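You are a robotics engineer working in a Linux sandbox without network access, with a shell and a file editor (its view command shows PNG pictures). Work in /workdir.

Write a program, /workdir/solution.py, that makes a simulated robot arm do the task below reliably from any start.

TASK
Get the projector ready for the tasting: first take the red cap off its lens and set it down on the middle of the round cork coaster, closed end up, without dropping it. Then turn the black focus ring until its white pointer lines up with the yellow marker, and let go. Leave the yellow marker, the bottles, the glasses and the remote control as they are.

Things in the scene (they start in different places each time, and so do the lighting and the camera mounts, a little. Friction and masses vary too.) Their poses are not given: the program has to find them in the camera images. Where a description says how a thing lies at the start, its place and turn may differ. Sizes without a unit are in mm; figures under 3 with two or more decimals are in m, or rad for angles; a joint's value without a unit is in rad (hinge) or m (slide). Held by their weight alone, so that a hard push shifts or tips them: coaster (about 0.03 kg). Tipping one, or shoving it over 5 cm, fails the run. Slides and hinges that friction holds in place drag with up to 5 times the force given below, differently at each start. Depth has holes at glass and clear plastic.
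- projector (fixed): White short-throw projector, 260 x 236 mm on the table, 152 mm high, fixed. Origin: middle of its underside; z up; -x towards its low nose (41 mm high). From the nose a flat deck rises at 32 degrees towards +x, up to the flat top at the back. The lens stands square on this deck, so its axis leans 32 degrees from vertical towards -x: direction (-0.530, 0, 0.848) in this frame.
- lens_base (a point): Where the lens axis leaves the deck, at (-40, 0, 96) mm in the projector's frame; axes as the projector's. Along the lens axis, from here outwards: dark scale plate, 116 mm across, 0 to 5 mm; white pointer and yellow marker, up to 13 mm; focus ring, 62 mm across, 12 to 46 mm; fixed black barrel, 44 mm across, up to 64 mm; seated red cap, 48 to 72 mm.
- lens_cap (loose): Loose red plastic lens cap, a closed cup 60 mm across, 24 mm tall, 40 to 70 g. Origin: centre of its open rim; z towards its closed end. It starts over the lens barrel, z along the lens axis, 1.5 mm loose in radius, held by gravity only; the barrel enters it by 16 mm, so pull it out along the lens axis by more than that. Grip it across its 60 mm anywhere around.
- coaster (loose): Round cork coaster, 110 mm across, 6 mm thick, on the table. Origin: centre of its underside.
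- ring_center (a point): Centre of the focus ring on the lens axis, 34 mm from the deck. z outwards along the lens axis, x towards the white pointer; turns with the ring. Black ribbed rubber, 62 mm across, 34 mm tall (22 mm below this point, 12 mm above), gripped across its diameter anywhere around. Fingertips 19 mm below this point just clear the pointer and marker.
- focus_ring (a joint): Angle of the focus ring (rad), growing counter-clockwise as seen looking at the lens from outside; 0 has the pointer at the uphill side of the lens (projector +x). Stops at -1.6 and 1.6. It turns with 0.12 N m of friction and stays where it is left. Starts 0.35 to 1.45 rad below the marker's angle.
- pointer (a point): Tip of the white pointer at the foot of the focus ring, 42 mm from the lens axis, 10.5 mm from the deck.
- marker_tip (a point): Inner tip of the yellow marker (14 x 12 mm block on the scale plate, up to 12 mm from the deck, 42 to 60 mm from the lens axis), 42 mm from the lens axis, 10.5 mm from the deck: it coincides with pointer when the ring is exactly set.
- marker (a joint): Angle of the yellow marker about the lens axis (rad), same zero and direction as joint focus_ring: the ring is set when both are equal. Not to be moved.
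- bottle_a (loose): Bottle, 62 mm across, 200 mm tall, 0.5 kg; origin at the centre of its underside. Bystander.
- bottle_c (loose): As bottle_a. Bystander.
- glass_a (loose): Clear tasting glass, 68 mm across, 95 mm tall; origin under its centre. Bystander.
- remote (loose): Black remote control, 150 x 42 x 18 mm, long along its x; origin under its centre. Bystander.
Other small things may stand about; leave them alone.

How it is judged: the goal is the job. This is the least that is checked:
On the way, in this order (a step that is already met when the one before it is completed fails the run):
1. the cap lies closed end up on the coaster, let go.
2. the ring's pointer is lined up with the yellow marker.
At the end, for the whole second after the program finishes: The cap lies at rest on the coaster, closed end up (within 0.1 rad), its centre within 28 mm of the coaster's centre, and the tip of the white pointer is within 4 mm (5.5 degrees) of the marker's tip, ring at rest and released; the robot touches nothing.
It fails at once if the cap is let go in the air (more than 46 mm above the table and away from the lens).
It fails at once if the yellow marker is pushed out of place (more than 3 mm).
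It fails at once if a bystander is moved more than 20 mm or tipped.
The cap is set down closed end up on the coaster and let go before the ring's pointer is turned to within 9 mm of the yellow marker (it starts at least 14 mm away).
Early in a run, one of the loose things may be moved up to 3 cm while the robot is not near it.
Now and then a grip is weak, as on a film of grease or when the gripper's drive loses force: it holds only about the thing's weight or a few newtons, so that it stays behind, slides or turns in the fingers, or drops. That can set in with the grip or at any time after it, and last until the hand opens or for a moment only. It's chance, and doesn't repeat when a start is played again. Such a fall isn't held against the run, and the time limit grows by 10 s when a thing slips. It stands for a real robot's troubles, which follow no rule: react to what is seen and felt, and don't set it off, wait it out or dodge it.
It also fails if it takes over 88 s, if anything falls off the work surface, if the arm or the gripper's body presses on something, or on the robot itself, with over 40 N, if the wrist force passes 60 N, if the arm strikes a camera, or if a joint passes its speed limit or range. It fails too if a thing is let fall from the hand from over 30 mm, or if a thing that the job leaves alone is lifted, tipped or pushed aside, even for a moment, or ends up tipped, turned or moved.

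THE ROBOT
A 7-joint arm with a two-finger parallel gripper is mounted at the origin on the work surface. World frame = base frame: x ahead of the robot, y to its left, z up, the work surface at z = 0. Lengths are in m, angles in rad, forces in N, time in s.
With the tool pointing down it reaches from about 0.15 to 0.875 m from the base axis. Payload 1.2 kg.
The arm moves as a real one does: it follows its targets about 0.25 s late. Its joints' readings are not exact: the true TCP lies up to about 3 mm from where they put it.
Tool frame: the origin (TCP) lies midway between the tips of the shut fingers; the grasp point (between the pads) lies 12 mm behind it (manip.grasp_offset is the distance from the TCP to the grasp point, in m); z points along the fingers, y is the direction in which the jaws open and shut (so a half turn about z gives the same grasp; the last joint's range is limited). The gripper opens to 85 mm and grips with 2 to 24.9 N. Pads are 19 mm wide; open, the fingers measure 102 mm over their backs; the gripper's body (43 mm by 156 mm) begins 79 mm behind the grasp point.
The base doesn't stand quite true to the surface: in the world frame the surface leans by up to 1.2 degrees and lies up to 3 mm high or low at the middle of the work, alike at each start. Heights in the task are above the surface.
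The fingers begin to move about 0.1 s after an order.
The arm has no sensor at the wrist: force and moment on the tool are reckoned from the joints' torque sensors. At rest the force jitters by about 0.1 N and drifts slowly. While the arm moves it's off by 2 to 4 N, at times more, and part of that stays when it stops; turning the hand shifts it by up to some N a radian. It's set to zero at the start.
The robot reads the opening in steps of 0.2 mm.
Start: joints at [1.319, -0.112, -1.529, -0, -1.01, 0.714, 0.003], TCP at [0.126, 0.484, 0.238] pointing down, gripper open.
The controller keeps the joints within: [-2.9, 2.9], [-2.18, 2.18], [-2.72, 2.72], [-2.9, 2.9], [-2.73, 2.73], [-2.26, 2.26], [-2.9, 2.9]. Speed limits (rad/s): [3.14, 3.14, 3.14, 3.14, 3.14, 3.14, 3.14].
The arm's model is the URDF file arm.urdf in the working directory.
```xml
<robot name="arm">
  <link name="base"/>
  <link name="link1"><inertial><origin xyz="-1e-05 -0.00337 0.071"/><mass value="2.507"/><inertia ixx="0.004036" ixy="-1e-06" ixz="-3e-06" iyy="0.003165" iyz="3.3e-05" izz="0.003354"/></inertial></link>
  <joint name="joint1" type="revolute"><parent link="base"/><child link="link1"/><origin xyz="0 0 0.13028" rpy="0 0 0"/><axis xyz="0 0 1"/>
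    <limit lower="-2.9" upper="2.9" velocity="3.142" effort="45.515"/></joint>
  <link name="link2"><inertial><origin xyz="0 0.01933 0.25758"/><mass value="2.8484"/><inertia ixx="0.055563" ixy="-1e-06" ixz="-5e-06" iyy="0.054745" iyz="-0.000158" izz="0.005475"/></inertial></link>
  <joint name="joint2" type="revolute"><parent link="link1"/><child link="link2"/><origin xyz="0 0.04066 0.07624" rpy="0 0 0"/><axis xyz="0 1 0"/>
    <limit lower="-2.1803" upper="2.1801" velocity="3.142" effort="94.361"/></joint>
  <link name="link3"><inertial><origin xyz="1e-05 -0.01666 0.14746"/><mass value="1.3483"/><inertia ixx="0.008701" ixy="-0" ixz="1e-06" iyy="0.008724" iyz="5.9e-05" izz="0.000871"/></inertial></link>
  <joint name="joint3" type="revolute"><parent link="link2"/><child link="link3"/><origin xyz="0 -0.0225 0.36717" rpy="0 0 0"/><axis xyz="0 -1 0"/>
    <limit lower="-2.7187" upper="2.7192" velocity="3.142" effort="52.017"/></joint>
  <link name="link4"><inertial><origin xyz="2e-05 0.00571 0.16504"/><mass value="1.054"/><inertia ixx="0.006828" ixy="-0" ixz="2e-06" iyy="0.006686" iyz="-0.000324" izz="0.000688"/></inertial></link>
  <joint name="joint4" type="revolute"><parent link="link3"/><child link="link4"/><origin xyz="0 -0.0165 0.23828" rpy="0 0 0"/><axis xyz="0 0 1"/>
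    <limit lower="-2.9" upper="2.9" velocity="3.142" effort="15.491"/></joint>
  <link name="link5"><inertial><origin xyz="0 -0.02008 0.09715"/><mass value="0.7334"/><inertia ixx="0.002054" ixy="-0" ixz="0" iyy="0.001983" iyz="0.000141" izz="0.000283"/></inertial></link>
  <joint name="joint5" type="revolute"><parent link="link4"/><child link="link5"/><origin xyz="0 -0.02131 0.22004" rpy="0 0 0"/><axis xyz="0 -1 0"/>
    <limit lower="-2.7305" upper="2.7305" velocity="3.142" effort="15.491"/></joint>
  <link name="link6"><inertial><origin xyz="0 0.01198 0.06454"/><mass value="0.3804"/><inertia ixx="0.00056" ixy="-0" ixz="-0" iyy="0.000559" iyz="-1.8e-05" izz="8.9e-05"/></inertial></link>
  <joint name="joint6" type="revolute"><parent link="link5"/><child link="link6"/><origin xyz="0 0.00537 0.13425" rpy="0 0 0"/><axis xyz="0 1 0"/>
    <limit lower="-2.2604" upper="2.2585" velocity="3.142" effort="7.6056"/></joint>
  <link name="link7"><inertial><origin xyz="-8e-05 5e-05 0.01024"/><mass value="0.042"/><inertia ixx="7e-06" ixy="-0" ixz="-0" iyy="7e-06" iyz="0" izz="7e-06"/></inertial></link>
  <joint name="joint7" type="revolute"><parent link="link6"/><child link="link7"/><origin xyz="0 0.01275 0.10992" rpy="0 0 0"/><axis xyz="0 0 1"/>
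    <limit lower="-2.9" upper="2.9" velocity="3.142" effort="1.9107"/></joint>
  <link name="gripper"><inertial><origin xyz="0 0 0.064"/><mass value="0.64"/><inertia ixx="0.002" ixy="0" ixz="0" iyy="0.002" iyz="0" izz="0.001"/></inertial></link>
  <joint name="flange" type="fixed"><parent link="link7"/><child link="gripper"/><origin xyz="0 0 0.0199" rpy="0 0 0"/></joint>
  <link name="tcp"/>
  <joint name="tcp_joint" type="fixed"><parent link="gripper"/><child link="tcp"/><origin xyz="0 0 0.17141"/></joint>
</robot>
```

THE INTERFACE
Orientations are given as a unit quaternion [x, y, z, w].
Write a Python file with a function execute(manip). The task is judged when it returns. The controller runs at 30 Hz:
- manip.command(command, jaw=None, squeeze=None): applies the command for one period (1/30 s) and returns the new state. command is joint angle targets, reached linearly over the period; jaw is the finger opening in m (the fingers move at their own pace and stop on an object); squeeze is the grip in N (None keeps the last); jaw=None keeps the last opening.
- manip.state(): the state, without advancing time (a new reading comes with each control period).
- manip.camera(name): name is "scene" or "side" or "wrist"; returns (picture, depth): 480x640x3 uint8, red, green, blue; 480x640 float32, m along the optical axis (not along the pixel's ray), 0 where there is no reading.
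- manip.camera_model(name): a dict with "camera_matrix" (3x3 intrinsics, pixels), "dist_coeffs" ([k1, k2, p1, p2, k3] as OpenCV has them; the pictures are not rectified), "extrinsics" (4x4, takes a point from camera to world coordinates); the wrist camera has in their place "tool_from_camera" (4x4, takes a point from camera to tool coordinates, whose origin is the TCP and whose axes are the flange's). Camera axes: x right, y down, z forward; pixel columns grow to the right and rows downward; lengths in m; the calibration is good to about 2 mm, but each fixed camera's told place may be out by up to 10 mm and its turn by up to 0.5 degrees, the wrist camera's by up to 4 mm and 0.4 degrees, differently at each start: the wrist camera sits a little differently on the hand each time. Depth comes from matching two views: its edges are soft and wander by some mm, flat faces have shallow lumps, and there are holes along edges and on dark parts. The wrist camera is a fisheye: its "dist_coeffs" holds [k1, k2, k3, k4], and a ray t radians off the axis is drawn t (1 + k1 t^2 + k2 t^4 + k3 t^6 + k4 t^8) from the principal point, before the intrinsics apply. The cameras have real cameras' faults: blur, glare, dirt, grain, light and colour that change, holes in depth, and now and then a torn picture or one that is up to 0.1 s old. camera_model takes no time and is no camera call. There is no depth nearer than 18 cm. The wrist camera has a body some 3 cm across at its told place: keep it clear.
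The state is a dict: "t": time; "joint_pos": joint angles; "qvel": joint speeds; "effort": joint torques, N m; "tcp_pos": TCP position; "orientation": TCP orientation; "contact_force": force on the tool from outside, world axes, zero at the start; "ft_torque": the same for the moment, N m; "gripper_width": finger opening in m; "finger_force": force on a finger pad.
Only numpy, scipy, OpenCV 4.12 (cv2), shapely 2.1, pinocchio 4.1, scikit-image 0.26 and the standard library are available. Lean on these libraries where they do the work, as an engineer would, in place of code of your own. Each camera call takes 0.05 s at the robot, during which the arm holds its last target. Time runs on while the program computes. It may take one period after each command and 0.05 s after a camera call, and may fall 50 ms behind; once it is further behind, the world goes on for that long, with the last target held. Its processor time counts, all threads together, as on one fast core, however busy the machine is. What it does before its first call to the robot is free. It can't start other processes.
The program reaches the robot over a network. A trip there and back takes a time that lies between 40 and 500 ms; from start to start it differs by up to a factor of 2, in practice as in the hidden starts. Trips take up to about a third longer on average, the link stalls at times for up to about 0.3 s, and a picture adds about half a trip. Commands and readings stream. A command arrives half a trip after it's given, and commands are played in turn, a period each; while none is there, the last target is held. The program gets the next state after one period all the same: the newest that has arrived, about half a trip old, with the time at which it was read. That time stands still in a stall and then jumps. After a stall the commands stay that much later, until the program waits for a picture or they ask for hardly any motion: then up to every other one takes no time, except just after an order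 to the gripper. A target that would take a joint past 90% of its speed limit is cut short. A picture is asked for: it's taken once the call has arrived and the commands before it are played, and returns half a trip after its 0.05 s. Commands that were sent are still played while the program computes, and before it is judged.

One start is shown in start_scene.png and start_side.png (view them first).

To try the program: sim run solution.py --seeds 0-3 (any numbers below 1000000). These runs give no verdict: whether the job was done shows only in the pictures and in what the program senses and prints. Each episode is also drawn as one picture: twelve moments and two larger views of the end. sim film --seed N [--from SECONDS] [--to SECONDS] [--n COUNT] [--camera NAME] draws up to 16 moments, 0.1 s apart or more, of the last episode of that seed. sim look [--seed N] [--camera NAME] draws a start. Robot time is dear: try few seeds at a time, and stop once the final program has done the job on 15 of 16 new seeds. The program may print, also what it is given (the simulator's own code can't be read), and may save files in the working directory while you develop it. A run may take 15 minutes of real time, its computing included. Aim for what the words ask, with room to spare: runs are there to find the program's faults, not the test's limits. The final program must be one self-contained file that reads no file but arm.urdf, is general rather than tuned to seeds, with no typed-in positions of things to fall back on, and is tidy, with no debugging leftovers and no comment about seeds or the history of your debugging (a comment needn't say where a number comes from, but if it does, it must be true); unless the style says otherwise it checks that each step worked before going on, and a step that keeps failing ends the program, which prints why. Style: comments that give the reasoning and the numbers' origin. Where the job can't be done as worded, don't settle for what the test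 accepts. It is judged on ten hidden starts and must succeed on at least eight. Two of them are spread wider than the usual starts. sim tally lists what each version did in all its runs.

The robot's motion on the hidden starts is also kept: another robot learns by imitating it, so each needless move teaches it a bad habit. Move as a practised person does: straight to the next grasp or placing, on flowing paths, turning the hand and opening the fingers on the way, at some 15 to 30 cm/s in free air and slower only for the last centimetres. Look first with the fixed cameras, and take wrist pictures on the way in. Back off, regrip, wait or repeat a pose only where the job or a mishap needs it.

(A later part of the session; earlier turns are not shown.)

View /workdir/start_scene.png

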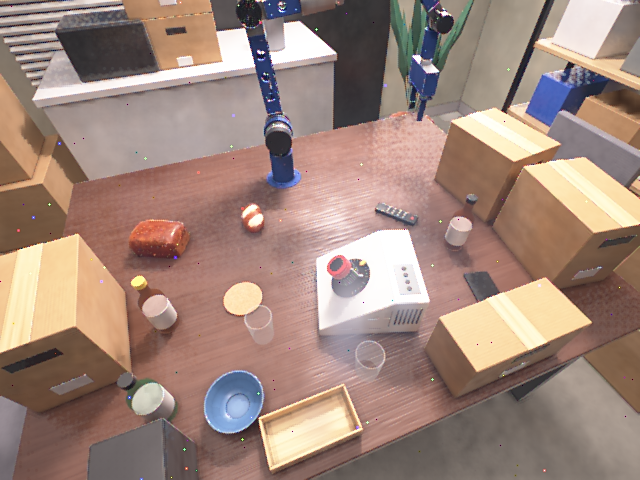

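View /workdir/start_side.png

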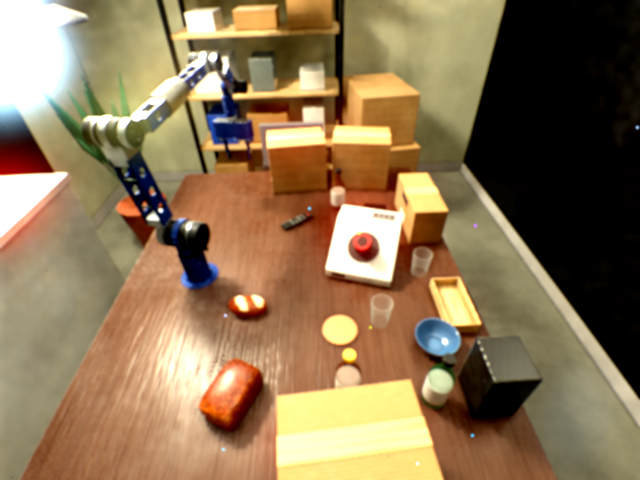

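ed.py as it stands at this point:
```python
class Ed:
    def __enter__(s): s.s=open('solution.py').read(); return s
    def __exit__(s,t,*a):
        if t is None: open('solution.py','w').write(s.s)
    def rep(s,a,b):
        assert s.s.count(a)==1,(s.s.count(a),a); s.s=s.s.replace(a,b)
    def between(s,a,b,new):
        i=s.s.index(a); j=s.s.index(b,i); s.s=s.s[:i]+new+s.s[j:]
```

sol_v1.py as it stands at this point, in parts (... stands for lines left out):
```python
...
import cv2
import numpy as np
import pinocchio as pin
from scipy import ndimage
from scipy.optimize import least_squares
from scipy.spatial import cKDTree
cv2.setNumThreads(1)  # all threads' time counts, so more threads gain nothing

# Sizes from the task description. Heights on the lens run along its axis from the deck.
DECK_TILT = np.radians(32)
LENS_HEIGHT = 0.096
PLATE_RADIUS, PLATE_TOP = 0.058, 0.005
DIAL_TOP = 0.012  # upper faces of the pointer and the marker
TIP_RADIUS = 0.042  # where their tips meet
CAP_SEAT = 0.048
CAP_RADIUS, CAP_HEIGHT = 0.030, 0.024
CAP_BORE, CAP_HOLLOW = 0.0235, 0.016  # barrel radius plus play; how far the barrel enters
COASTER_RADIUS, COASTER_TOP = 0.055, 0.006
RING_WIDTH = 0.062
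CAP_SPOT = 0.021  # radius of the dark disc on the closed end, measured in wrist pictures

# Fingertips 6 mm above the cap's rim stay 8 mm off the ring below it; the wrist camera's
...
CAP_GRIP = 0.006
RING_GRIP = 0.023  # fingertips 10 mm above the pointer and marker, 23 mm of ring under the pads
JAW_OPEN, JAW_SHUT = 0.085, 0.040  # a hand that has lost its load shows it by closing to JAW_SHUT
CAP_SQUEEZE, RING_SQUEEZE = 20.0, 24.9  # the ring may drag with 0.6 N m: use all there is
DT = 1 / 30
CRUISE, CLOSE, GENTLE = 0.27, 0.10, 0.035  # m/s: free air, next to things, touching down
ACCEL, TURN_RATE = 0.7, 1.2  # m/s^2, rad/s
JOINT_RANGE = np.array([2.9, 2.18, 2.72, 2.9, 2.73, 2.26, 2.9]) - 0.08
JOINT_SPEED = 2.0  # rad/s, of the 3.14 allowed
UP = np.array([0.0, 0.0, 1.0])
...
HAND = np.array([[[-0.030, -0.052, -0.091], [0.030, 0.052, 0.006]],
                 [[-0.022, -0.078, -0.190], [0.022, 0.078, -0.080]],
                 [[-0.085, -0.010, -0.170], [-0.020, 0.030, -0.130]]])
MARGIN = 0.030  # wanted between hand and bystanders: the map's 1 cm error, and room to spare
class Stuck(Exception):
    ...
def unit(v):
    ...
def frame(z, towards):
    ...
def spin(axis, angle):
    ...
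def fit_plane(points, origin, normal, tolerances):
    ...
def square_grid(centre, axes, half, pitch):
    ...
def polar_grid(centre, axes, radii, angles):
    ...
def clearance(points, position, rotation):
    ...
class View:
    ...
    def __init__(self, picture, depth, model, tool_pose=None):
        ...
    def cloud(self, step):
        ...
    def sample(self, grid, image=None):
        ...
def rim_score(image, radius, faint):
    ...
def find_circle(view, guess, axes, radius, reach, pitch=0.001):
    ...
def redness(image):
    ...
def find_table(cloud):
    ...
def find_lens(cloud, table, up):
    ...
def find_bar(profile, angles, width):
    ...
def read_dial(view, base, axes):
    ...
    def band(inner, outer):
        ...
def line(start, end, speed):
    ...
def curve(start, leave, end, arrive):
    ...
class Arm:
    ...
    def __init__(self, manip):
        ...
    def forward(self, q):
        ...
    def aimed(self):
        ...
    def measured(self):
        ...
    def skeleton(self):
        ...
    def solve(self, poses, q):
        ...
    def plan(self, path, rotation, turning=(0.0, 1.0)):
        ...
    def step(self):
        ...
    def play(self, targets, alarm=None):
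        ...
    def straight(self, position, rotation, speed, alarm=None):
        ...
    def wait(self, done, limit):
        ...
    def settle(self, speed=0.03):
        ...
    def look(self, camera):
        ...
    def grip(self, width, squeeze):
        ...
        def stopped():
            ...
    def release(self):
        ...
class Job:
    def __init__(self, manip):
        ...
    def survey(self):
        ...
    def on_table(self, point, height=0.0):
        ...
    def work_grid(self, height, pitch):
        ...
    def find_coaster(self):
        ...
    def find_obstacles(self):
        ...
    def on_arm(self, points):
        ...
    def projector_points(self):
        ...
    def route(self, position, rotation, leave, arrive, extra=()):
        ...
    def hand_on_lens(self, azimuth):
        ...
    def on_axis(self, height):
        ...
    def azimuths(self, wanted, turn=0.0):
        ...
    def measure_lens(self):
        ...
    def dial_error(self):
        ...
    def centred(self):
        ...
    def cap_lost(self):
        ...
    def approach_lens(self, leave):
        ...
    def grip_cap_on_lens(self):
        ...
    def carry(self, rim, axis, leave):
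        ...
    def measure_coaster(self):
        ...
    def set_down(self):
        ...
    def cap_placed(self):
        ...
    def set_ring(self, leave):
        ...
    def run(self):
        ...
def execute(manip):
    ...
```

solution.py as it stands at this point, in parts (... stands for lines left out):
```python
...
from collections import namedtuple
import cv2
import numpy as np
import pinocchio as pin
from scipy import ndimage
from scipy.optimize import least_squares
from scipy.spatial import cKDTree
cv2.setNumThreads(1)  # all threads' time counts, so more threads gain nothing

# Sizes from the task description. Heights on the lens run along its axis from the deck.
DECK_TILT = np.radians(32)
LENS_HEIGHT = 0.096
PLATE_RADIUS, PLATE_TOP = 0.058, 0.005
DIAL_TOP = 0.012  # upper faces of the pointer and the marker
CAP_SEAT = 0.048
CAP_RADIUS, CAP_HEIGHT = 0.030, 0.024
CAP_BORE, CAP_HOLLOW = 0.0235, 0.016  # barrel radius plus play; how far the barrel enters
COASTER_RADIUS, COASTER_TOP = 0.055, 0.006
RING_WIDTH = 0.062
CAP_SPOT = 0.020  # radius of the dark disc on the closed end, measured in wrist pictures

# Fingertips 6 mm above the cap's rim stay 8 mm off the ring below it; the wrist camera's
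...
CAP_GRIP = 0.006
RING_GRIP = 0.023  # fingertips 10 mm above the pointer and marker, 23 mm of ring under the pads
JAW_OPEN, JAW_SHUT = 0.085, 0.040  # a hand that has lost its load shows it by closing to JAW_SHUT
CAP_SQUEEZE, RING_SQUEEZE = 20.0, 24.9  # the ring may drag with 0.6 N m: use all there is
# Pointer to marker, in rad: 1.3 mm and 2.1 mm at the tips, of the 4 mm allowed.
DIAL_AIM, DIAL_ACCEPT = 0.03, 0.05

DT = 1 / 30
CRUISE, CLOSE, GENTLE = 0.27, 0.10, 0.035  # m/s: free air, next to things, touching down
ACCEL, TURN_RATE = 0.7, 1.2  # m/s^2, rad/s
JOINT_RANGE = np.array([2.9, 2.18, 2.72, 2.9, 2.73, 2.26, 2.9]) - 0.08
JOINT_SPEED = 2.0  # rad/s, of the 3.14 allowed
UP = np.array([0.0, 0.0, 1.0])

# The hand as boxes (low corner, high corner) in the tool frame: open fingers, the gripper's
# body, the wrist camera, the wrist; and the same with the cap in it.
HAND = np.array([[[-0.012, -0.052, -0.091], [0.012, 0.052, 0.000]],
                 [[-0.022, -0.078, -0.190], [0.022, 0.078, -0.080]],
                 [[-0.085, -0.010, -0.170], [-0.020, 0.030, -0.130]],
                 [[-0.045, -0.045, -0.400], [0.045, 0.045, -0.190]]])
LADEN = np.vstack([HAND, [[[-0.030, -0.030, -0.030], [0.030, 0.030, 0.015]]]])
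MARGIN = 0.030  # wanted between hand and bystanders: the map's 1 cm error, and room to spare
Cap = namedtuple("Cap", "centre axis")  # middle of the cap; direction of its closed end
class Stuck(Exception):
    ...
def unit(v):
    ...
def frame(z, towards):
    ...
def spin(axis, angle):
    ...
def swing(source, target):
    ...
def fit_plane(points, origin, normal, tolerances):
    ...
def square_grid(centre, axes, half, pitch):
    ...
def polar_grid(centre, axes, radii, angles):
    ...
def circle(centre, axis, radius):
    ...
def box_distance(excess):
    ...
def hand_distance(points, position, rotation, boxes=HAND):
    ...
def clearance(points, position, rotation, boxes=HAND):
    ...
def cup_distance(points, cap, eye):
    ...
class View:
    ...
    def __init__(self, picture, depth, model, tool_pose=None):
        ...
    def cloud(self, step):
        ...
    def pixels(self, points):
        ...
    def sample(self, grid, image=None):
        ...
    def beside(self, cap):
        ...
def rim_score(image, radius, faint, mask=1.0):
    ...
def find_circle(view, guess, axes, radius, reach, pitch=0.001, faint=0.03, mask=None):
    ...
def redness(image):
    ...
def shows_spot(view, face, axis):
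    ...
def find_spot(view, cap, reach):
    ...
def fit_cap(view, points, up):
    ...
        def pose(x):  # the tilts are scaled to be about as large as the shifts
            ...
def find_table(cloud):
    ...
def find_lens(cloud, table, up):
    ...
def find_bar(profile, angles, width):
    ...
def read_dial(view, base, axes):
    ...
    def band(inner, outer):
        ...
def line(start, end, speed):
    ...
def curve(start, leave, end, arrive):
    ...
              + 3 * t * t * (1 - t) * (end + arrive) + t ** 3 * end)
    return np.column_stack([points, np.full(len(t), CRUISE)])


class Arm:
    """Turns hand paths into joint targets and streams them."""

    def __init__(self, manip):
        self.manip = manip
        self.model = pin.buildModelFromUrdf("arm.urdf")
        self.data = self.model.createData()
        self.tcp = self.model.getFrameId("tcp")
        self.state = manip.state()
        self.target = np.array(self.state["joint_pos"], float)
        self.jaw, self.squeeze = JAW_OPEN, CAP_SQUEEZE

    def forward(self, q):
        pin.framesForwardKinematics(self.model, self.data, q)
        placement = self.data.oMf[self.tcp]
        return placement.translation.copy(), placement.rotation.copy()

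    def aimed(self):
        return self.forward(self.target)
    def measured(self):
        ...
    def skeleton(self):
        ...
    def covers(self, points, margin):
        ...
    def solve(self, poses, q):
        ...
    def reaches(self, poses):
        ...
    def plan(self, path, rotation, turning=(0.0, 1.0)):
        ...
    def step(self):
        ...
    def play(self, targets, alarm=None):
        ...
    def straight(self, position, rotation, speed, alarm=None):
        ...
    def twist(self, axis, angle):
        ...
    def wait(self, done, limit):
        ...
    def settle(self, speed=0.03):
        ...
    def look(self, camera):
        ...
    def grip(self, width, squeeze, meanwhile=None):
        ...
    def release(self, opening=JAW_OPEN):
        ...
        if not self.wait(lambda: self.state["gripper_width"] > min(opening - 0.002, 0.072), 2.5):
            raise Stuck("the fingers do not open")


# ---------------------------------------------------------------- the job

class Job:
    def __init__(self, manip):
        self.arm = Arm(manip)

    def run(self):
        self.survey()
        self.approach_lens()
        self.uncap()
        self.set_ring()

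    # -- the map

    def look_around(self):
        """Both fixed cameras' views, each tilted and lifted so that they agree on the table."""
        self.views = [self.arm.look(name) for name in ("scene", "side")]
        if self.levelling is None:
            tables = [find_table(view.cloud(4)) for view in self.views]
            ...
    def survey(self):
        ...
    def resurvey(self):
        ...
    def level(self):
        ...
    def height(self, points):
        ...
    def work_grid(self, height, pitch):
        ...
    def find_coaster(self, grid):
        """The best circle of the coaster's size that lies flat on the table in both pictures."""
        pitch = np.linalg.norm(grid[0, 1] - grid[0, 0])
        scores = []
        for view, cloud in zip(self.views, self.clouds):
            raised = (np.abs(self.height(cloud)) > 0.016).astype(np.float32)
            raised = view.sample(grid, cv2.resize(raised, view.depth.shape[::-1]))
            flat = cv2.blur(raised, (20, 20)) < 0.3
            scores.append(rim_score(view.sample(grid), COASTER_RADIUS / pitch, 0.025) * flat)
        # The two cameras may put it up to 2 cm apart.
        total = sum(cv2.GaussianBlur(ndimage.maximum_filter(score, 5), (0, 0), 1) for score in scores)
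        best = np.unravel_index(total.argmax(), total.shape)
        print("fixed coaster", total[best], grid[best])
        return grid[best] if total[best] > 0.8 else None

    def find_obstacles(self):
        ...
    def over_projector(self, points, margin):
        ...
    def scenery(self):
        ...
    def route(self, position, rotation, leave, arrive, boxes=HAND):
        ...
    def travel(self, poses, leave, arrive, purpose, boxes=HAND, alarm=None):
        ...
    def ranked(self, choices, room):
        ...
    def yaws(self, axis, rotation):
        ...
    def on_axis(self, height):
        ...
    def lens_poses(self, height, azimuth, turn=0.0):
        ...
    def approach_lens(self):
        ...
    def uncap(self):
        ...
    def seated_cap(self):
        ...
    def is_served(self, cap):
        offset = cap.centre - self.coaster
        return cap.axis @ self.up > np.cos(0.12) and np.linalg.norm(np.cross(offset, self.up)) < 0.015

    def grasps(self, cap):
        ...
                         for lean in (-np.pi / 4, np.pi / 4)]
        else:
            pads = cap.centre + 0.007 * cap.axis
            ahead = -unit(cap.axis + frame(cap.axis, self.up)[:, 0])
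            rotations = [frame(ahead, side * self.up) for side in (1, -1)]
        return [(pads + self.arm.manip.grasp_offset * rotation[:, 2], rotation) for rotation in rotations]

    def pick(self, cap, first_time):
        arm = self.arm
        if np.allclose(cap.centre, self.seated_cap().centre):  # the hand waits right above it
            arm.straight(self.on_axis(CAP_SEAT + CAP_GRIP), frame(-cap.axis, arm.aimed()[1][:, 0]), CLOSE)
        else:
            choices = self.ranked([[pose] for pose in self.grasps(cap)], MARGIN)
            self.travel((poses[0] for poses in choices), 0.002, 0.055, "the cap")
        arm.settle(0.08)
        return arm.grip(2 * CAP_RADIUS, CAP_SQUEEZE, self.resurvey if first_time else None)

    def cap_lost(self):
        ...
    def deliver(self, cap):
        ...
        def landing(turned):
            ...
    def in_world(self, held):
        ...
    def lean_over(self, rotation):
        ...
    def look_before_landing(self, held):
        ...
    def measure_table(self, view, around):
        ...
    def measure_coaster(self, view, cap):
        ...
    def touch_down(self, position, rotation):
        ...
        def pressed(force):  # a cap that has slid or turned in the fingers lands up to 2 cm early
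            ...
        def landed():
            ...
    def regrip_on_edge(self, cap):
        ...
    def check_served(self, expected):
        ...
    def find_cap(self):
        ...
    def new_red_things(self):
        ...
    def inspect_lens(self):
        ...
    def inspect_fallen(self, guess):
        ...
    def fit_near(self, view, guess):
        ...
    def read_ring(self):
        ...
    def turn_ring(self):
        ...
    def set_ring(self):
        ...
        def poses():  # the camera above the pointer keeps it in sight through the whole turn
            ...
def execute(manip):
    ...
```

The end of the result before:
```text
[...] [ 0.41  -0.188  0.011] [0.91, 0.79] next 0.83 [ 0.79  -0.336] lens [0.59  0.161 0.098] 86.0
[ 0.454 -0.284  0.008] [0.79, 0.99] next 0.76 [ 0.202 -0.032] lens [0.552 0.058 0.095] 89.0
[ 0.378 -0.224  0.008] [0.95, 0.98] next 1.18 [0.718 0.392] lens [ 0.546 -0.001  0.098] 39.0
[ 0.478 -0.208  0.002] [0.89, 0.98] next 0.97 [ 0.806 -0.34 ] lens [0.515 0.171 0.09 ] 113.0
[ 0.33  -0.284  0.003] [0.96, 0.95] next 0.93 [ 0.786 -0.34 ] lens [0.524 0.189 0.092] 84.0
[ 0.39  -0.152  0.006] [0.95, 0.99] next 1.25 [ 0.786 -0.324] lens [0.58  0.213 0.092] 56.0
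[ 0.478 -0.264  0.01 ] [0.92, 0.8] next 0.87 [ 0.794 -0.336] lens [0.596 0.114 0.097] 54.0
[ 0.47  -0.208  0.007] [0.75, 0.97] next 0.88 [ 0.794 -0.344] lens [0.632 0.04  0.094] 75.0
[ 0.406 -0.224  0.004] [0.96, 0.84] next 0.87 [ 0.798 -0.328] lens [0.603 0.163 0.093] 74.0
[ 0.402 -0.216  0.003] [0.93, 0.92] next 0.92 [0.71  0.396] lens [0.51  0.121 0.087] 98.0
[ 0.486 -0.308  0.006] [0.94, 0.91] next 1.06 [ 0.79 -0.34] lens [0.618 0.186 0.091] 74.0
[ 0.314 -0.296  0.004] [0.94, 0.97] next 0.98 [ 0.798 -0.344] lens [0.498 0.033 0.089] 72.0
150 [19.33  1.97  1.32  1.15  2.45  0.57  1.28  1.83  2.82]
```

```bash
cd /workdir; cp solution.py sol_debug.py; python3 - <<'E'
from ed import Ed
import re
with Ed() as e:
    e.s=re.sub(r'^ *(if area > 0.0003: )?print\("(   fit|   bars|fixed coaster|route|lens|held|coaster|touch|placed|guess|cap|  blob|dial %.2f)".*\n','',e.s,flags=re.M)
    e.rep('JOINT_SPEED = 2.0','JOINT_SPEED = 2.4')
    e.rep('''            scores.append(rim_score(view.sample(grid), COASTER_RADIUS / pitch, 0.025) * flat)
''','''            picture = view.sample(grid)
            colour = cv2.blur(picture, (14, 14)).astype(int)
            corky = np.where(colour[..., 0] > colour[..., 2] - 8, 1.0, 0.5)  # cork is not bluish
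            scores.append(rim_score(picture, COASTER_RADIUS / pitch, 0.025) * flat * corky)
''')
    e.rep('''        self.set_ring()

''','''        self.set_ring()
        print(f"Done: the cap lies {1000 * self.cap_offset:.1f} mm from the coaster's centre, the pointer "
              f"{1000 * TIP_RADIUS * abs(self.marker - self.pointer):.1f} mm from the marker.")

''')
    e.rep('CAP_SEAT = 0.048\n','TIP_RADIUS = 0.042  # where their tips meet\nCAP_SEAT = 0.048\n')
    e.rep('''        offset = cap.centre - self.coaster
        return cap.axis @ self.up > np.cos(0.12) and np.linalg.norm(np.cross(offset, self.up)) < 0.015
''','''        """Closed end up and within 15 mm of the coaster's centre, of the 28 mm allowed."""
        self.cap_offset = np.linalg.norm(np.cross(cap.centre - self.coaster, self.up))
        return cap.axis @ self.up > np.cos(0.1) and self.cap_offset < 0.015
''')
    e.rep('''    def __init__(self, manip):
        self.arm = Arm(manip)
''','''    def __init__(self, manip):
        self.arm = Arm(manip)
        self.views = self.clouds = None  # the fixed cameras' latest
        self.levelling = self.first_depths = None  # per fixed camera
        self.table = self.up = None  # a point on the table, and its normal
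        self.obstacles = None
        self.base = self.lens = None  # foot of the lens axis; axes with z along it and x uphill
        self.pointer = self.marker = None  # angles about the lens axis
        self.coaster = None  # centre of its upper face
        self.cap_offset = None  # from the coaster's centre
''')
E
cat solution.py
```

```text
"""Uncap the projector, set the cap on the coaster, then turn the focus ring to the marker.

The fixed cameras give a first map (table, lens, coaster, obstacles), good to about 1 cm.
Each target is then measured again with the wrist camera on the way in, which also cancels
most of the arm's own error. Things are found by shape wherever possible, because exposure
and colour differ widely from picture to picture. Units: m, rad, N, s.
"""
from collections import namedtuple

import cv2
import numpy as np
import pinocchio as pin
from scipy import ndimage
from scipy.optimize import least_squares
from scipy.spatial import cKDTree

cv2.setNumThreads(1)  # all threads' time counts, so more threads gain nothing

# Sizes from the task description. Heights on the lens run along its axis from the deck.
DECK_TILT = np.radians(32)
LENS_HEIGHT = 0.096
PLATE_RADIUS, PLATE_TOP = 0.058, 0.005
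DIAL_TOP = 0.012  # upper faces of the pointer and the marker
TIP_RADIUS = 0.042  # where their tips meet
CAP_SEAT = 0.048
CAP_RADIUS, CAP_HEIGHT = 0.030, 0.024
CAP_BORE, CAP_HOLLOW = 0.0235, 0.016  # barrel radius plus play; how far the barrel enters
COASTER_RADIUS, COASTER_TOP = 0.055, 0.006
RING_WIDTH = 0.062
CAP_SPOT = 0.020  # radius of the dark disc on the closed end, measured in wrist pictures

# Fingertips 6 mm above the cap's rim stay 8 mm off the ring below it; the wrist camera's
# place may be out by 4 mm.
CAP_GRIP = 0.006
RING_GRIP = 0.023  # fingertips 10 mm above the pointer and marker, 23 mm of ring under the pads
JAW_OPEN, JAW_SHUT = 0.085, 0.040  # a hand that has lost its load shows it by closing to JAW_SHUT
CAP_SQUEEZE, RING_SQUEEZE = 20.0, 24.9  # the ring may drag with 0.6 N m: use all there is

# Pointer to marker, in rad: 1.3 mm and 2.1 mm at the tips, of the 4 mm allowed.
DIAL_AIM, DIAL_ACCEPT = 0.03, 0.05

DT = 1 / 30
CRUISE, CLOSE, GENTLE = 0.27, 0.10, 0.035  # m/s: free air, next to things, touching down
ACCEL, TURN_RATE = 0.7, 1.2  # m/s^2, rad/s
JOINT_RANGE = np.array([2.9, 2.18, 2.72, 2.9, 2.73, 2.26, 2.9]) - 0.08
JOINT_SPEED = 2.4  # rad/s, of the 3.14 allowed
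UP = np.array([0.0, 0.0, 1.0])

# The hand as boxes (low corner, high corner) in the tool frame: open fingers, the gripper's
# body, the wrist camera, the wrist; and the same with the cap in it.
HAND = np.array([[[-0.012, -0.052, -0.091], [0.012, 0.052, 0.000]],
                 [[-0.022, -0.078, -0.190], [0.022, 0.078, -0.080]],
                 [[-0.085, -0.010, -0.170], [-0.020, 0.030, -0.130]],
                 [[-0.045, -0.045, -0.400], [0.045, 0.045, -0.190]]])
LADEN = np.vstack([HAND, [[[-0.030, -0.030, -0.030], [0.030, 0.030, 0.015]]]])
MARGIN = 0.030  # wanted between hand and bystanders: the map's 1 cm error, and room to spare

Cap = namedtuple("Cap", "centre axis")  # middle of the cap; direction of its closed end


class Stuck(Exception):
    """A step keeps failing; the message says which."""


# ---------------------------------------------------------------- geometry

def unit(v):
    return v / np.linalg.norm(v)


def frame(z, towards):
    """Axes with the given z, and x as near to `towards` as that allows."""
    x = unit(towards - z * (towards @ z))
    return np.column_stack([x, np.cross(z, x), z])


def spin(axis, angle):
    return pin.exp3(axis * angle)


def swing(source, target):
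    """The least rotation that takes one direction to another."""
    normal = np.cross(source, target) + 1e-12
    return spin(unit(normal), np.arctan2(np.linalg.norm(normal), source @ target))


def fit_plane(points, origin, normal, tolerances):
    """Refit a plane to the points within ever narrower bands; None if too few lie on it."""
    for tolerance in tolerances:
        near = points[np.abs((points - origin) @ normal) < tolerance]
        if len(near) < 20:
            return None
        origin = near.mean(0)
        least = np.linalg.eigh(np.cov(near.T))[1][:, 0]
        normal = least * np.sign(least @ normal)
    return origin, normal, len(near)


def square_grid(centre, axes, half, pitch):
    ticks = np.arange(-round(half / pitch), round(half / pitch) + 1) * pitch
    return centre + ticks[None, :, None] * axes[:, 0] + ticks[:, None, None] * axes[:, 1]


def polar_grid(centre, axes, radii, angles):
    spokes = np.cos(angles)[:, None] * axes[:, 0] + np.sin(angles)[:, None] * axes[:, 1]
    return centre + radii[:, None, None] * spokes


def circle(centre, axis, radius):
    return polar_grid(centre, frame(axis, np.array([0.6, 0.7, 0.1])), np.array([radius]),
                      np.linspace(0, 2 * np.pi, 24, endpoint=False))[0]


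def box_distance(excess):
    """Signed distance to a box, from how far a point lies beyond it along each axis."""
    return np.linalg.norm(np.maximum(excess, 0), axis=-1) + np.minimum(excess.max(-1), 0)


def hand_distance(points, position, rotation, boxes=HAND):
    local = (points - position) @ rotation
    return box_distance(np.maximum(boxes[:, None, 0] - local, local - boxes[:, None, 1])).min(0)


def clearance(points, position, rotation, boxes=HAND):
    """Least distance from the hand at this pose to any of the points, up to 6 cm."""
    local = (points - position) @ rotation
    near = (np.abs(local[:, :2]).max(1) < 0.145) & (local[:, 2] < 0.075)
    return hand_distance(points[near], position, rotation, boxes).min(initial=0.06)


def cup_distance(points, cap, eye):
    """Signed distance from points to the cap's surface; its hollow counts only if it faces the eye."""
    along = (points - cap.centre) @ cap.axis
    radius = np.linalg.norm(points - cap.centre - along[:, None] * cap.axis, axis=1)
    solid = box_distance(np.column_stack([radius - CAP_RADIUS, np.abs(along) - CAP_HEIGHT / 2]))
    if (eye - cap.centre) @ cap.axis > 0:
        return solid
    hollow = box_distance(np.column_stack([radius - CAP_BORE, along + CAP_HEIGHT / 2 - CAP_HOLLOW]))
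    return np.maximum(solid, -hollow)


# ---------------------------------------------------------------- seeing

class View:
    """One picture with its depth, and where in the world it was taken from."""

    def __init__(self, picture, depth, model, tool_pose=None):
        self.picture = cv2.medianBlur(picture, 3)  # removes hot pixels
        self.depth = depth
        self.matrix = np.asarray(model["camera_matrix"], float)
        self.distortion = np.asarray(model["dist_coeffs"], float)
        self.fisheye = "tool_from_camera" in model
        self.pose = (tool_pose @ model["tool_from_camera"] if self.fisheye
                     else np.asarray(model["extrinsics"]))

    def cloud(self, step):
        """World points of every step-th pixel, NaN where there is no depth."""
        rows, cols = np.mgrid[:self.depth.shape[0]:step, :self.depth.shape[1]:step]
        undistort = cv2.fisheye.undistortPoints if self.fisheye else cv2.undistortPoints
        pixels = np.dstack([cols, rows]).reshape(-1, 1, 2).astype(float)
        xy = undistort(pixels, self.matrix, self.distortion).reshape(*rows.shape, 2)
        z = self.depth[::step, ::step, None].astype(float)
        z[z == 0] = np.nan
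        return np.dstack([xy * z, z]) @ self.pose[:3, :3].T + self.pose[:3, 3]

    def pixels(self, points):
        local = (points - self.pose[:3, 3]) @ self.pose[:3, :3]
        xy = local[..., :2] / np.maximum(local[..., 2:], 1e-3)
        r = np.hypot(xy[..., :1], xy[..., 1:]) + 1e-12
        k = self.distortion
        if self.fisheye:
            t = np.arctan(r)
            gain = t / r * np.polyval([*k[::-1], 1], t * t)
        else:
            gain = np.polyval([k[4], k[1], k[0], 1], r * r)
        return (xy * gain * np.diag(self.matrix)[:2] + self.matrix[:2, 2]).astype(np.float32)

    def sample(self, grid, image=None):
        """The picture (or another image of this camera's) as seen at a grid of world points."""
        return cv2.remap(self.picture if image is None else image, self.pixels(grid), None,
                         cv2.INTER_LINEAR, borderMode=cv2.BORDER_REPLICATE)

    def beside(self, cap):
        """Mask of the picture without the cap and 4 mm around it."""
        outline = np.vstack([circle(cap.centre + end * cap.axis, cap.axis, CAP_RADIUS + 0.004)
                             for end in (-CAP_HEIGHT / 2, CAP_HEIGHT / 2)])
        hull = cv2.convexHull(self.pixels(outline).astype(np.int32))
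        return cv2.fillConvexPoly(np.ones(self.depth.shape, np.float32), hull, 0)


def rim_score(image, radius, faint, mask=1.0):
    """For each pixel, the share of a circle about it along which an edge runs.

    Edge directions are compared by their doubled angle, so light-on-dark and dark-on-light
    count alike. Edges weaker than `faint` (log brightness per pixel) fade out.
    """
    smooth = cv2.GaussianBlur(np.log(image.astype(np.float32) + 15), (0, 0), 1.0)
    gx = cv2.Sobel(smooth, -1, 1, 0, scale=1 / 8)
    gy = cv2.Sobel(smooth, -1, 0, 1, scale=1 / 8)
    xx, yy, xy = (cv2.transform(g, np.ones((1, 3))) for g in (gx * gx, gy * gy, gx * gy))
    strength = xx + yy + faint ** 2
    v, u = np.mgrid[-int(radius + 4):int(radius + 4) + 1, -int(radius + 4):int(radius + 4) + 1]
    ring = np.exp(-0.5 * (np.hypot(u, v) - radius) ** 2)
    ring /= ring.sum()
    doubled = 2 * np.arctan2(v, u)
    return sum(cv2.filter2D(mask * part / strength, -1, ring * wave, borderType=cv2.BORDER_CONSTANT)
               for part, wave in ((xx - yy, np.cos(doubled)), (2 * xy, np.sin(doubled))))


def find_circle(view, guess, axes, radius, reach, pitch=0.001, faint=0.03, mask=None):
    """Centre and rim score of the best circle within `reach` of the guess, in the guess's plane."""
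    grid = square_grid(guess, axes, radius + reach + 4 * pitch, pitch)
    score = rim_score(view.sample(grid), radius / pitch, faint, 1.0 if mask is None else view.sample(grid, mask))
    score[np.linalg.norm(grid - guess, axis=-1) > reach] = 0
    row, col = np.unravel_index(score.argmax(), score.shape)
    if score[row, col] <= 0:
        return guess, 0.0
    peak = np.s_[row - 2:row + 3, col - 2:col + 3]
    weight = np.maximum(score[peak] - 0.7 * score[row, col], 0)
    return np.average(grid[peak].reshape(-1, 3), 0, weight.ravel()), float(score[row, col])


def redness(image):
    """0 for grey, 1 for pure red, at any brightness. Blue is left out: glare is often bluish."""
    red, green = image[..., 0].astype(np.float32), image[..., 1]
    return (red - green) / (red + 10)


def shows_spot(view, face, axis):
    """Whether the cap's face here has the closed end's dark disc within a red ring."""
    inner, outer = (np.median(redness(view.sample(circle(face, axis, radius)[None])))
                    for radius in (0.010, 0.0255))
    return outer > 0.06 and inner < 0.6 * outer


def find_spot(view, cap, reach):
    """The cap, shifted sideways to where its dark disc is seen, and how clearly it is seen."""
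    half = CAP_HEIGHT / 2 * cap.axis
    face, score = find_circle(view, cap.centre + half, frame(cap.axis, view.pose[:3, 0]), CAP_SPOT,
                              reach, 0.0006, 0.012)
    return Cap(face - half, cap.axis), score * shows_spot(view, face, cap.axis)


def fit_cap(view, points, up):
    """Pose of a fallen cap from depth points on it; None if no cup of its size fits them."""
    eye = view.pose[:3, 3]
    points = points[::max(len(points) // 400, 1)]
    middle = np.median(points, 0)
    middle += up * (np.percentile(points @ up, 90) - middle @ up)  # start from the cap's top
    level = points - np.outer(points @ up, up)
    narrow = unit(np.cross(np.linalg.eigh(np.cov(level.T))[1][:, 2], up))
    robust = dict(loss="cauchy", f_scale=0.0015, x_scale=0.005, max_nfev=25)
    fits = []
    for axis, below in ((up, CAP_HEIGHT / 2), (-up, CAP_HEIGHT / 2), (narrow, CAP_RADIUS), (-narrow, CAP_RADIUS)):
        axes = frame(axis, np.array([0.6, 0.7, 0.1]))

        def pose(x):  # the tilts are scaled to be about as large as the shifts
            return Cap(x[:3], unit(axes @ [x[3], x[4], CAP_RADIUS]))

        # Finding the place before freeing the tilt keeps the fit out of false minima.
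        fit = least_squares(lambda x: cup_distance(points, Cap(x, axis), eye), middle - below * up, **robust)
        fit = least_squares(lambda x: cup_distance(points, pose(x), eye), [*fit.x, 0, 0], **robust)
        cap = pose(fit.x)
        # Depth alone hardly tells the two ends apart; the colour of the one in sight does.
        facing = unit(eye - cap.centre) @ cap.axis
        face = cap.centre + np.sign(facing) * CAP_HEIGHT / 2 * cap.axis
        wrong_end = abs(facing) > 0.4 and shows_spot(view, face, cap.axis) != (facing > 0)
        fits.append((fit.cost * (2 if wrong_end else 1), np.mean(np.abs(fit.fun) < 0.003), cap))
    _, share, cap = min(fits, key=lambda item: item[0])
    return cap if share > 0.55 else None


def find_table(cloud):
    points = cloud.reshape(-1, 3)
    points = points[(points[:, 0] > 0.1) & (points[:, 0] < 0.8) & (np.abs(points[:, 1]) < 0.5)]
    return fit_plane(points, np.zeros(3), UP, (0.03, 0.012, 0.006, 0.005))


def find_lens(cloud, table, up):
    """Lens base and axis from a fixed camera: a 32-degree slope with the cap standing on it."""
    height = (cloud - table) @ up
    smooth = cv2.blur(np.nan_to_num(cloud, nan=50.0), (3, 3))
    normals = np.cross(*np.gradient(smooth, axis=(0, 1)))
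    normals /= np.linalg.norm(normals, axis=-1, keepdims=True) + 1e-12
    on_deck = (height > 0.045) & (height < 0.145)  # between the nose and the flat top
    sloping = (on_deck & (np.abs(np.arccos(np.clip(normals @ up, -1, 1)) - DECK_TILT) < 0.2)
               & (np.hypot(cloud[..., 0], cloud[..., 1]) < 0.9))
    _, labels, stats, _ = cv2.connectedComponentsWithStats(sloping.astype(np.uint8))
    found = []
    for label in 1 + np.argsort(-stats[1:, cv2.CC_STAT_AREA])[:3]:
        patch = labels == label
        plane = fit_plane(cloud[patch], np.median(cloud[patch], 0),
                          unit(normals[patch].mean(0)), (0.02, 0.006))
        if plane is None:
            continue
        near = np.linalg.norm(cloud - plane[0], axis=-1) < 0.2
        plane = fit_plane(cloud[near & on_deck], *plane[:2], (0.006, 0.004))
        if plane is None or abs(np.arccos(plane[1] @ up) - DECK_TILT) > 0.08:
            continue
        origin, axis, support = plane
        rise = (cloud[near] - origin) @ axis
        feet = cloud[near] - rise[:, None] * axis
        feet = feet[(np.abs(rise - CAP_SEAT - CAP_HEIGHT) < 0.014)
                    & (np.abs((feet - table) @ up - LENS_HEIGHT) < 0.03)
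                    & (np.abs((feet - origin) @ frame(axis, up)[:, 1]) < 0.12)]
        if len(feet) >= 5:
            feet = feet[np.linalg.norm(feet - np.median(feet, 0), axis=1) < 0.04]
        if len(feet) >= 5:
            found.append((support, feet.mean(0), axis))
    return max(found, key=lambda item: item[0])[1:] if found else None


def find_bar(profile, angles, width):
    """Middle and contrast of the best bright bar of this angular width with dark on both sides."""
< truncated lines 315-819 >
... CAP_GRIP), frame(-cap.axis, arm.aimed()[1][:, 0]), CLOSE)
        else:
            choices = self.ranked([[pose] for pose in self.grasps(cap)], MARGIN)
            self.travel((poses[0] for poses in choices), 0.002, 0.055, "the cap")
        arm.settle(0.08)
        return arm.grip(2 * CAP_RADIUS, CAP_SQUEEZE, self.resurvey if first_time else None)

    def cap_lost(self):
        return self.arm.state["gripper_width"] < JAW_SHUT + 0.005

    def deliver(self, cap):
        """Carry the gripped cap to the coaster and let go; True if it is then seen to lie right."""
        arm = self.arm
        position, rotation = arm.aimed()
        held = Cap((cap.centre - position) @ rotation * [1, 0, 1], cap.axis @ rotation)  # fingers centre it
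        square, upside_down = held.axis[2] < -0.95, held.axis[2] > 0
        if upside_down:  # a first quarter turn stands it on its edge
            rotation, rest = self.lean_over(swing(cap.axis, -self.up) @ rotation), CAP_RADIUS
        else:
            rotation, rest = swing(cap.axis, self.up) @ rotation, CAP_HEIGHT / 2

        def landing(turned):
            return self.coaster + rest * self.up - turned @ held.centre, turned

        choices = [[landing(turned)] + [landing(self.lean_over(turned))] * int(upside_down)
                   for turned in self.yaws(self.up, rotation)]
        hovers = ((poses[0][0] + 0.06 * self.up, poses[0][1]) for poses in self.ranked(choices, MARGIN + 0.015))
        # 40 mm straight out along the axis is well over the 16 mm that the barrel enters the cap.
        if not self.travel(hovers, 0.04 * (cap.axis if square else self.up), 0.003, "the coaster",
                           LADEN, self.cap_lost):
            return False
        arm.settle()
        if square:
            held = self.look_before_landing(held)
        if self.cap_lost() or not self.touch_down(*landing(arm.aimed()[1])):
            return False
        if upside_down:
            return self.regrip_on_edge(self.in_world(held))
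        arm.release()
        return self.check_served(self.in_world(held))

    def in_world(self, held):
        position, rotation = self.arm.measured()
        return Cap(position + rotation @ held.centre, rotation @ held.axis)

    def lean_over(self, rotation):
        """The hand leaning the other way, by a quarter turn about the jaws' direction."""
        return min((spin(rotation[:, 1], angle) @ rotation for angle in (np.pi / 2, -np.pi / 2)),
                   key=lambda turned: turned[:, 2] @ self.up)

    def look_before_landing(self, held):
        """Refine the coaster's place; return where the cap sits in the hand, as it may have slid."""
        arm = self.arm
        for attempt in range(4):
            if attempt == 2:  # the cap may be hiding the coaster: move it out of the line of sight
                position, rotation = arm.aimed()
                arm.straight(position + 0.035 * rotation[:, 0] + 0.04 * self.up, rotation, CLOSE)
                arm.settle()
            view = arm.look("wrist")
            if self.cap_lost():
                return held
            cap = self.in_world(held)
            spots = [find_spot(view, Cap(cap.centre - slid * cap.axis, cap.axis), 0.014)
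                     for slid in (0.0, 0.007, 0.014)]
            # The disc's size tells its distance only coarsely, so "not slid" gets a head start.
            seen, score = spots[np.argmax([spot[1] for spot in spots] + np.array([0.04, 0, 0]))]
            if score > 0.4:
                cap = seen
            if self.measure_table(view, self.coaster) and self.measure_coaster(view, cap):
                position, rotation = arm.measured()
                return Cap((cap.centre - position) @ rotation, held.axis)
        raise Stuck("the wrist camera does not show the coaster")

    def measure_table(self, view, around):
        """Take the table's height from the wrist camera, whose errors are the hand's own."""
        points = view.cloud(4).reshape(-1, 3)
        near = np.linalg.norm(np.cross(points - around, self.up), axis=1) < 0.22
        bare = np.linalg.norm(np.cross(points - self.coaster, self.up), axis=1) > COASTER_RADIUS + 0.035
        below = around - self.height(around) * self.up
        plane = fit_plane(points[near & bare], below, self.up, (0.015, 0.005, 0.003))
        if plane is None or plane[1] @ self.up < np.cos(0.05):
            return False
        self.table = below - self.up * ((below - plane[0]) @ plane[1])
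        self.coaster = self.coaster + self.up * (COASTER_TOP - self.height(self.coaster))
        return True

    def measure_coaster(self, view, cap):
        # Seen from the wrist the held cap looks as large as the coaster, so it is masked out.
        centre, score = find_circle(view, self.coaster, self.level(), COASTER_RADIUS, 0.045, 0.0015,
                                    mask=view.beside(cap))
        if score > 0.22:
            self.coaster = centre
        return score > 0.22

    def touch_down(self, position, rotation):
        """Lower the cap until the coaster is felt; False if the cap is lost first."""
        arm = self.arm
        unloaded = arm.state["contact_force"] @ self.up

        def pressed(force):  # a cap that has slid or turned in the fingers lands up to 2 cm early
            return (arm.state["contact_force"] @ self.up - unloaded > force
                    and (arm.measured()[0] - position) @ self.up < 0.02)

        def landed():
            return pressed(2.5) and np.abs(arm.state["qvel"]).max() < 0.05

        start, above = arm.aimed()[0], position + 0.012 * self.up
        path = np.vstack([curve(start, 0.3 * (above - start), above, 0.02 * self.up),
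                          line(above, position - 0.002 * self.up, GENTLE)])
        path[:, 3] = np.minimum(path[:, 3], CLOSE)
        # In motion the force reading is off by some 4 N; nearly at rest, by much less.
        arm.play(arm.plan(path, rotation), lambda: pressed(8.0) or self.cap_lost())
        # A slippery cap gives way without a push; 8 mm down, even the fingertips have arrived.
        for deeper in (0.005, 0.008, None):
            if arm.wait(lambda: landed() or self.cap_lost(), 0.8) or deeper is None:
                break
            arm.straight(position - deeper * self.up, rotation, GENTLE)
        if landed():
            arm.play(arm.solve([(arm.measured()[0], rotation)], arm.target))  # stop pressing
        return not self.cap_lost()

    def regrip_on_edge(self, cap):
        """Swing the hand over the standing cap, the loose fingers keeping it from rolling."""
        arm = self.arm
        arm.release(2 * CAP_RADIUS + 0.010)
        rotation = self.lean_over(arm.aimed()[1])
        pads = cap.centre + 0.007 * cap.axis
        arm.straight(pads + arm.manip.grasp_offset * rotation[:, 2], rotation, GENTLE)
        arm.settle(0.08)
        return arm.grip(2 * CAP_RADIUS, CAP_SQUEEZE) and self.deliver(cap)

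    def check_served(self, expected):
        for _ in range(2):
            view = self.arm.look("wrist")
            lying = expected.centre + self.up * (COASTER_TOP + CAP_HEIGHT / 2 - self.height(expected.centre))
            cap, score = find_spot(view, Cap(lying, self.up), 0.02)
            if score > 0.3 and self.measure_coaster(view, cap):
                return self.is_served(cap)
        return False

    # -- after a slip

    def find_cap(self):
        """Find the cap again; the open hand ends above it."""
        arm = self.arm
        arm.release()
        ruled_out = []
        for _ in range(5):
            position, rotation = arm.aimed()
            if self.height(position) < 0.10:  # so low, the hand may hide the cap from the fixed cameras
                clear = position - 0.04 * rotation[:, 2]
                above = clear + max(0.12 - self.height(clear), 0) * self.up
                arm.play(arm.plan(np.vstack([line(position, clear, CLOSE), line(clear, above, CRUISE)]), rotation))
            arm.settle()
            # A place is given up after two looks; the first may have caught the cap still rolling.
            guess = next((guess for guess in self.new_red_things()
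                          if sum(np.linalg.norm(guess - old) < 0.04 for old in ruled_out) < 2), None)
            cap = self.inspect_lens() if guess is None else self.inspect_fallen(guess)
            if cap is not None:
                return cap
            if guess is not None:
                ruled_out.append(guess)
        raise Stuck("the cap is nowhere to be seen")

    def new_red_things(self):
        """Places of red things of about the cap's size that were not there at the start, best first."""
        self.look_around()
        found = []
        for view, cloud, before in zip(self.views, self.clouds, self.first_depths):
            height = self.height(cloud)
            new = ((before - view.depth)[::2, ::2] > 0.012) & (height > 0.008) & (height < 0.2)
            new &= (np.linalg.norm(cloud[..., :2], axis=-1) < 0.9) & (cloud[..., 0] > 0)
            new[new] = ~self.arm.covers(cloud[new], 0.02)
            new = cv2.morphologyEx(new.astype(np.uint8), cv2.MORPH_OPEN, np.ones((2, 2)), anchor=(1, 1))
            count, labels = cv2.connectedComponents(new & np.isfinite(height))
            red = redness(view.picture[::2, ::2])
            for label in range(1, count):
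                blob = labels == label
                area = np.sum((2 * view.depth[::2, ::2][blob] / view.matrix[0, 0]) ** 2)
                colour = np.percentile(red[blob], 70)
                # The cap shows between 14 and 32 square cm, less if partly hidden.
                if 0.0005 < area < 0.006 and colour > 0.15:
                    found.append((colour * min(area, 0.0015), np.median(cloud[blob], 0)))
        return [place for _, place in sorted(found, key=lambda item: -item[0])]

    def inspect_lens(self):
        """The cap if it has stayed on the lens, seated or askew."""
        view = self.approach_lens()
        seated = self.seated_cap()
        cap, score = find_spot(view, seated, 0.012)
        if score > 0.4 and np.linalg.norm(cap.centre - seated.centre) < 0.005:
            return seated
        return self.fit_near(view, seated.centre)

    def inspect_fallen(self, guess):
        """The cap's pose from 10 cm above it, and from one side too if it stands on its edge."""
        arm = self.arm
        upright = swing(arm.aimed()[1][:, 2], -self.up) @ arm.aimed()[1]
        choices = [[(guess + 0.10 * self.up, turned)] for turned in self.yaws(self.up, upright)]
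        self.travel((poses[0] for poses in self.ranked(choices, MARGIN)), 0.002, 0.005, "the fallen cap")
        arm.settle()
        view = arm.look("wrist")
        self.measure_table(view, guess)
        cap = self.fit_near(view, guess)
        if cap is not None and abs(cap.axis @ self.up) <= 0.6:
            grasps = self.grasps(cap) + self.grasps(Cap(cap.centre, -cap.axis))
            choices = [[(position - 0.10 * rotation[:, 2], rotation)] for position, rotation in grasps]
            self.travel((poses[0] for poses in self.ranked(choices, MARGIN)), 0.002, 0.005, "the fallen cap")
            arm.settle()
            cap = self.fit_near(arm.look("wrist"), cap.centre)
        elif cap is not None and np.linalg.norm(cap.centre - self.coaster) < 0.06:
            self.measure_coaster(view, cap)
        return cap

    def fit_near(self, view, guess):
        """Fit the cap to whatever stands out near `guess` and is not known to be something else."""
        points = view.cloud(2).reshape(-1, 3)
        points = points[np.linalg.norm(points - guess, axis=1) < 0.06]
        rise = (points - self.base) @ self.lens[:, 2]
        radius = np.linalg.norm(np.cross(points - self.base, self.lens[:, 2]), axis=1)
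        projector = self.over_projector(points, 0.004) & ((rise < 0.008) | (self.height(points) < 0.045))
        lens = (radius < 0.036) & (rise < CAP_SEAT + 0.002) | (radius < 0.064) & (rise < 0.015)
        points = points[(self.height(points) > 0.010) & ~projector & ~lens]
        points = points[cKDTree(self.obstacles).query(points)[0] > 0.008]
        cap = fit_cap(view, points, self.up) if len(points) > 150 else None
        if cap is None:
            return None
        # Soft depth edges make the fit sink by a few mm, but the cap cannot be inside the table.
        upright = abs(cap.axis @ self.up)
        lowest = self.height(cap.centre) - upright * CAP_HEIGHT / 2 - np.sqrt(max(1 - upright ** 2, 0)) * CAP_RADIUS
        return Cap(cap.centre - min(lowest, 0) * self.up, cap.axis)

    # -- the ring

    def read_ring(self):
        """Update the pointer's angle; return how far it is from the marker, or None if hidden."""
        for _ in range(3):
            self.arm.settle()
            view = self.arm.look("wrist")
            centre, score = find_circle(view, self.on_axis(PLATE_TOP), self.lens, PLATE_RADIUS, 0.012)
            dial = read_dial(view, centre - PLATE_TOP * self.lens[:, 2], self.lens)
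            if score > 0.3 and dial is not None and abs(dial[1] - self.marker) < 0.15:
                self.pointer, self.marker = dial
                return self.marker - self.pointer
        return None

    def turn_ring(self):
        """Turn the gripped ring to the marker; False if it slips in the fingers."""
        turn = self.marker - self.pointer
        for _ in range(3):
            if not self.arm.twist(self.lens[:, 2], turn):
                return False
            left = self.read_ring()
            if left is not None and abs(left) < DIAL_AIM:
                return True
            # The pads give by a few hundredths of a radian; more than that is a slip.
            if left is None or abs(left) > min(0.15, 0.8 * abs(turn)):
                return False
            turn = left
        return False

    def set_ring(self):
        arm = self.arm

        def poses():  # the camera above the pointer keeps it in sight through the whole turn
            return self.lens_poses(RING_GRIP, self.pointer, self.marker - self.pointer)

        # The last 65 mm are straight, starting 24 mm above the barrel.
        self.travel(poses(), 0.035, 0.065, "the ring")
        arm.settle(0.08)
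        for _ in range(5):
            aligned = arm.grip(RING_WIDTH, RING_SQUEEZE) and self.turn_ring()
            arm.release()
            if aligned:
                arm.straight(self.on_axis(0.09), arm.aimed()[1], 1.5 * CLOSE)
                left = self.read_ring()
                if left is not None and abs(left) < DIAL_ACCEPT:
                    return
            print("The ring is not set yet: gripping it again.")
            pose = next(poses(), None)
            if pose is None:
                break
            arm.straight(*pose, CLOSE)
            self.read_ring()
        raise Stuck("the ring does not turn to the marker")


def execute(manip):
    try:
        Job(manip).run()
    except Stuck as reason:
        print("Stopped:", reason)
```

```bash
cd /workdir; python3 - <<'E'
from ed import Ed
with Ed() as e:
    e.s=e.s.replace('np.array([0.6, 0.7, 0.1])','OBLIQUE')
    e.rep('UP = np.array([0.0, 0.0, 1.0])\n','UP = np.array([0.0, 0.0, 1.0])\nOBLIQUE = np.array([0.6, 0.7, 0.1])  # an arbitrary direction, for axes whose x does not matter\n')
    e.rep('''# body, the wrist camera, the wrist; and the same with the cap in it.''','''# body, the wrist camera, the wrist; and the same with the cap in it. The sizes are the told
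# ones rounded up; the wrist's width is an estimate.''')
    e.rep('''                # The cap shows between 14 and 32 square cm, less if partly hidden.
                if 0.0005 < area < 0.006 and colour > 0.15:
                    found.append((colour * min(area, 0.0015), np.median(cloud[blob], 0)))
''','''                place = np.median(cloud[blob], 0)
                # The cap shows between 14 and 32 square cm, less if partly hidden. The outlines
                # of known things wander in the depth, and must not be taken for it.
                if 0.0005 < area < 0.006 and colour > 0.15 and known.query(place)[0] > 0.014:
                    found.append((colour * min(area, 0.0015), place))
''')
    e.rep('''        self.look_around()
        found = []
''','''        self.look_around()
        known, found = cKDTree(self.obstacles), []
''')
    e.rep('''    def pick(self, cap, first_time):
''','''    def pick(self, cap, first_time):
        """Grip the cap. The first time, the fixed cameras look again while the fingers close."""
''')
E
grep -n "print(" solution.py; sim run solution.py --seeds 100-105
```

```text
521:            print("The grip is weak: gripping again.")
554:        print(f"Done: the cap lies {1000 * self.cap_offset:.1f} mm from the coaster's centre, the pointer "
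782:            print("The cap is not on the coaster yet: looking for it.")
1102:            print("The ring is not set yet: gripping it again.")
1115:        print("Stopped:", reason)
seed 100: ran (27.02 s, 0.38 s of it while the program computed)
  peaks (forces smoothed over 0.04 s; joint_speed as a share of its limit): {'wrist_N': 7.05, 'joint_speed': 0.38}
  printed:
    The cap is not on the coaster yet: looking for it.
    Done: the cap lies 0.7 mm from the coaster's centre, the pointer 0.8 mm from the marker.
seed 101: ran (20.72 s, 0.39 s of it while the program computed)
  peaks (forces smoothed over 0.04 s; joint_speed as a share of its limit): {'wrist_N': 8.0, 'joint_speed': 0.37}
  printed:
    Done: the cap lies 1.1 mm from the coaster's centre, the pointer 0.1 mm from the marker.
seed 102: ran (20.39 s, 0.39 s of it while the program computed)
  peaks (forces smoothed over 0.04 s; joint_speed as a share of its limit): {'wrist_N': 7.62, 'joint_speed': 0.45}
  printed:
    Done: the cap lies 0.4 mm from the coaster's centre, the pointer 0.1 mm from the marker.
seed 103: ran (21.83 s, 0.38 s of it while the program computed)
  peaks (forces smoothed over 0.04 s; joint_speed as a share of its limit): {'wrist_N': 6.74, 'joint_speed': 0.36}
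  printed:
    Done: the cap lies 1.2 mm from the coaster's centre, the pointer 0.9 mm from the marker.
seed 104: ran (25.17 s, 0.33 s of it while the program computed)
  peaks (forces smoothed over 0.04 s; joint_speed as a share of its limit): {'wrist_N': 6.46, 'joint_speed': 0.5}
  printed:
    The ring is not set yet: gripping it again.
    Done: the cap lies 0.3 mm from the coaster's centre, the pointer 0.0 mm from the marker.
seed 105: ran (21.0 s, 0.38 s of it while the program computed)
  peaks (forces smoothed over 0.04 s; joint_speed as a share of its limit): {'wrist_N': 6.19, 'joint_speed': 0.34}
  printed:
    Done: the cap lies 0.3 mm from the coaster's centre, the pointer 0.3 mm from the marker.
seed 100 drawn, picture: /workdir/pics/film_35_100.png
seed 101 drawn, picture: /workdir/pics/film_35_101.png
seed 102 drawn, picture: /workdir/pics/film_35_102.png
seed 103 drawn, picture: /workdir/pics/film_35_103.png
seed 104 drawn, picture: /workdir/pics/film_35_104.png
seed 105 drawn, picture: /workdir/pics/film_35_105.png
6 run
```

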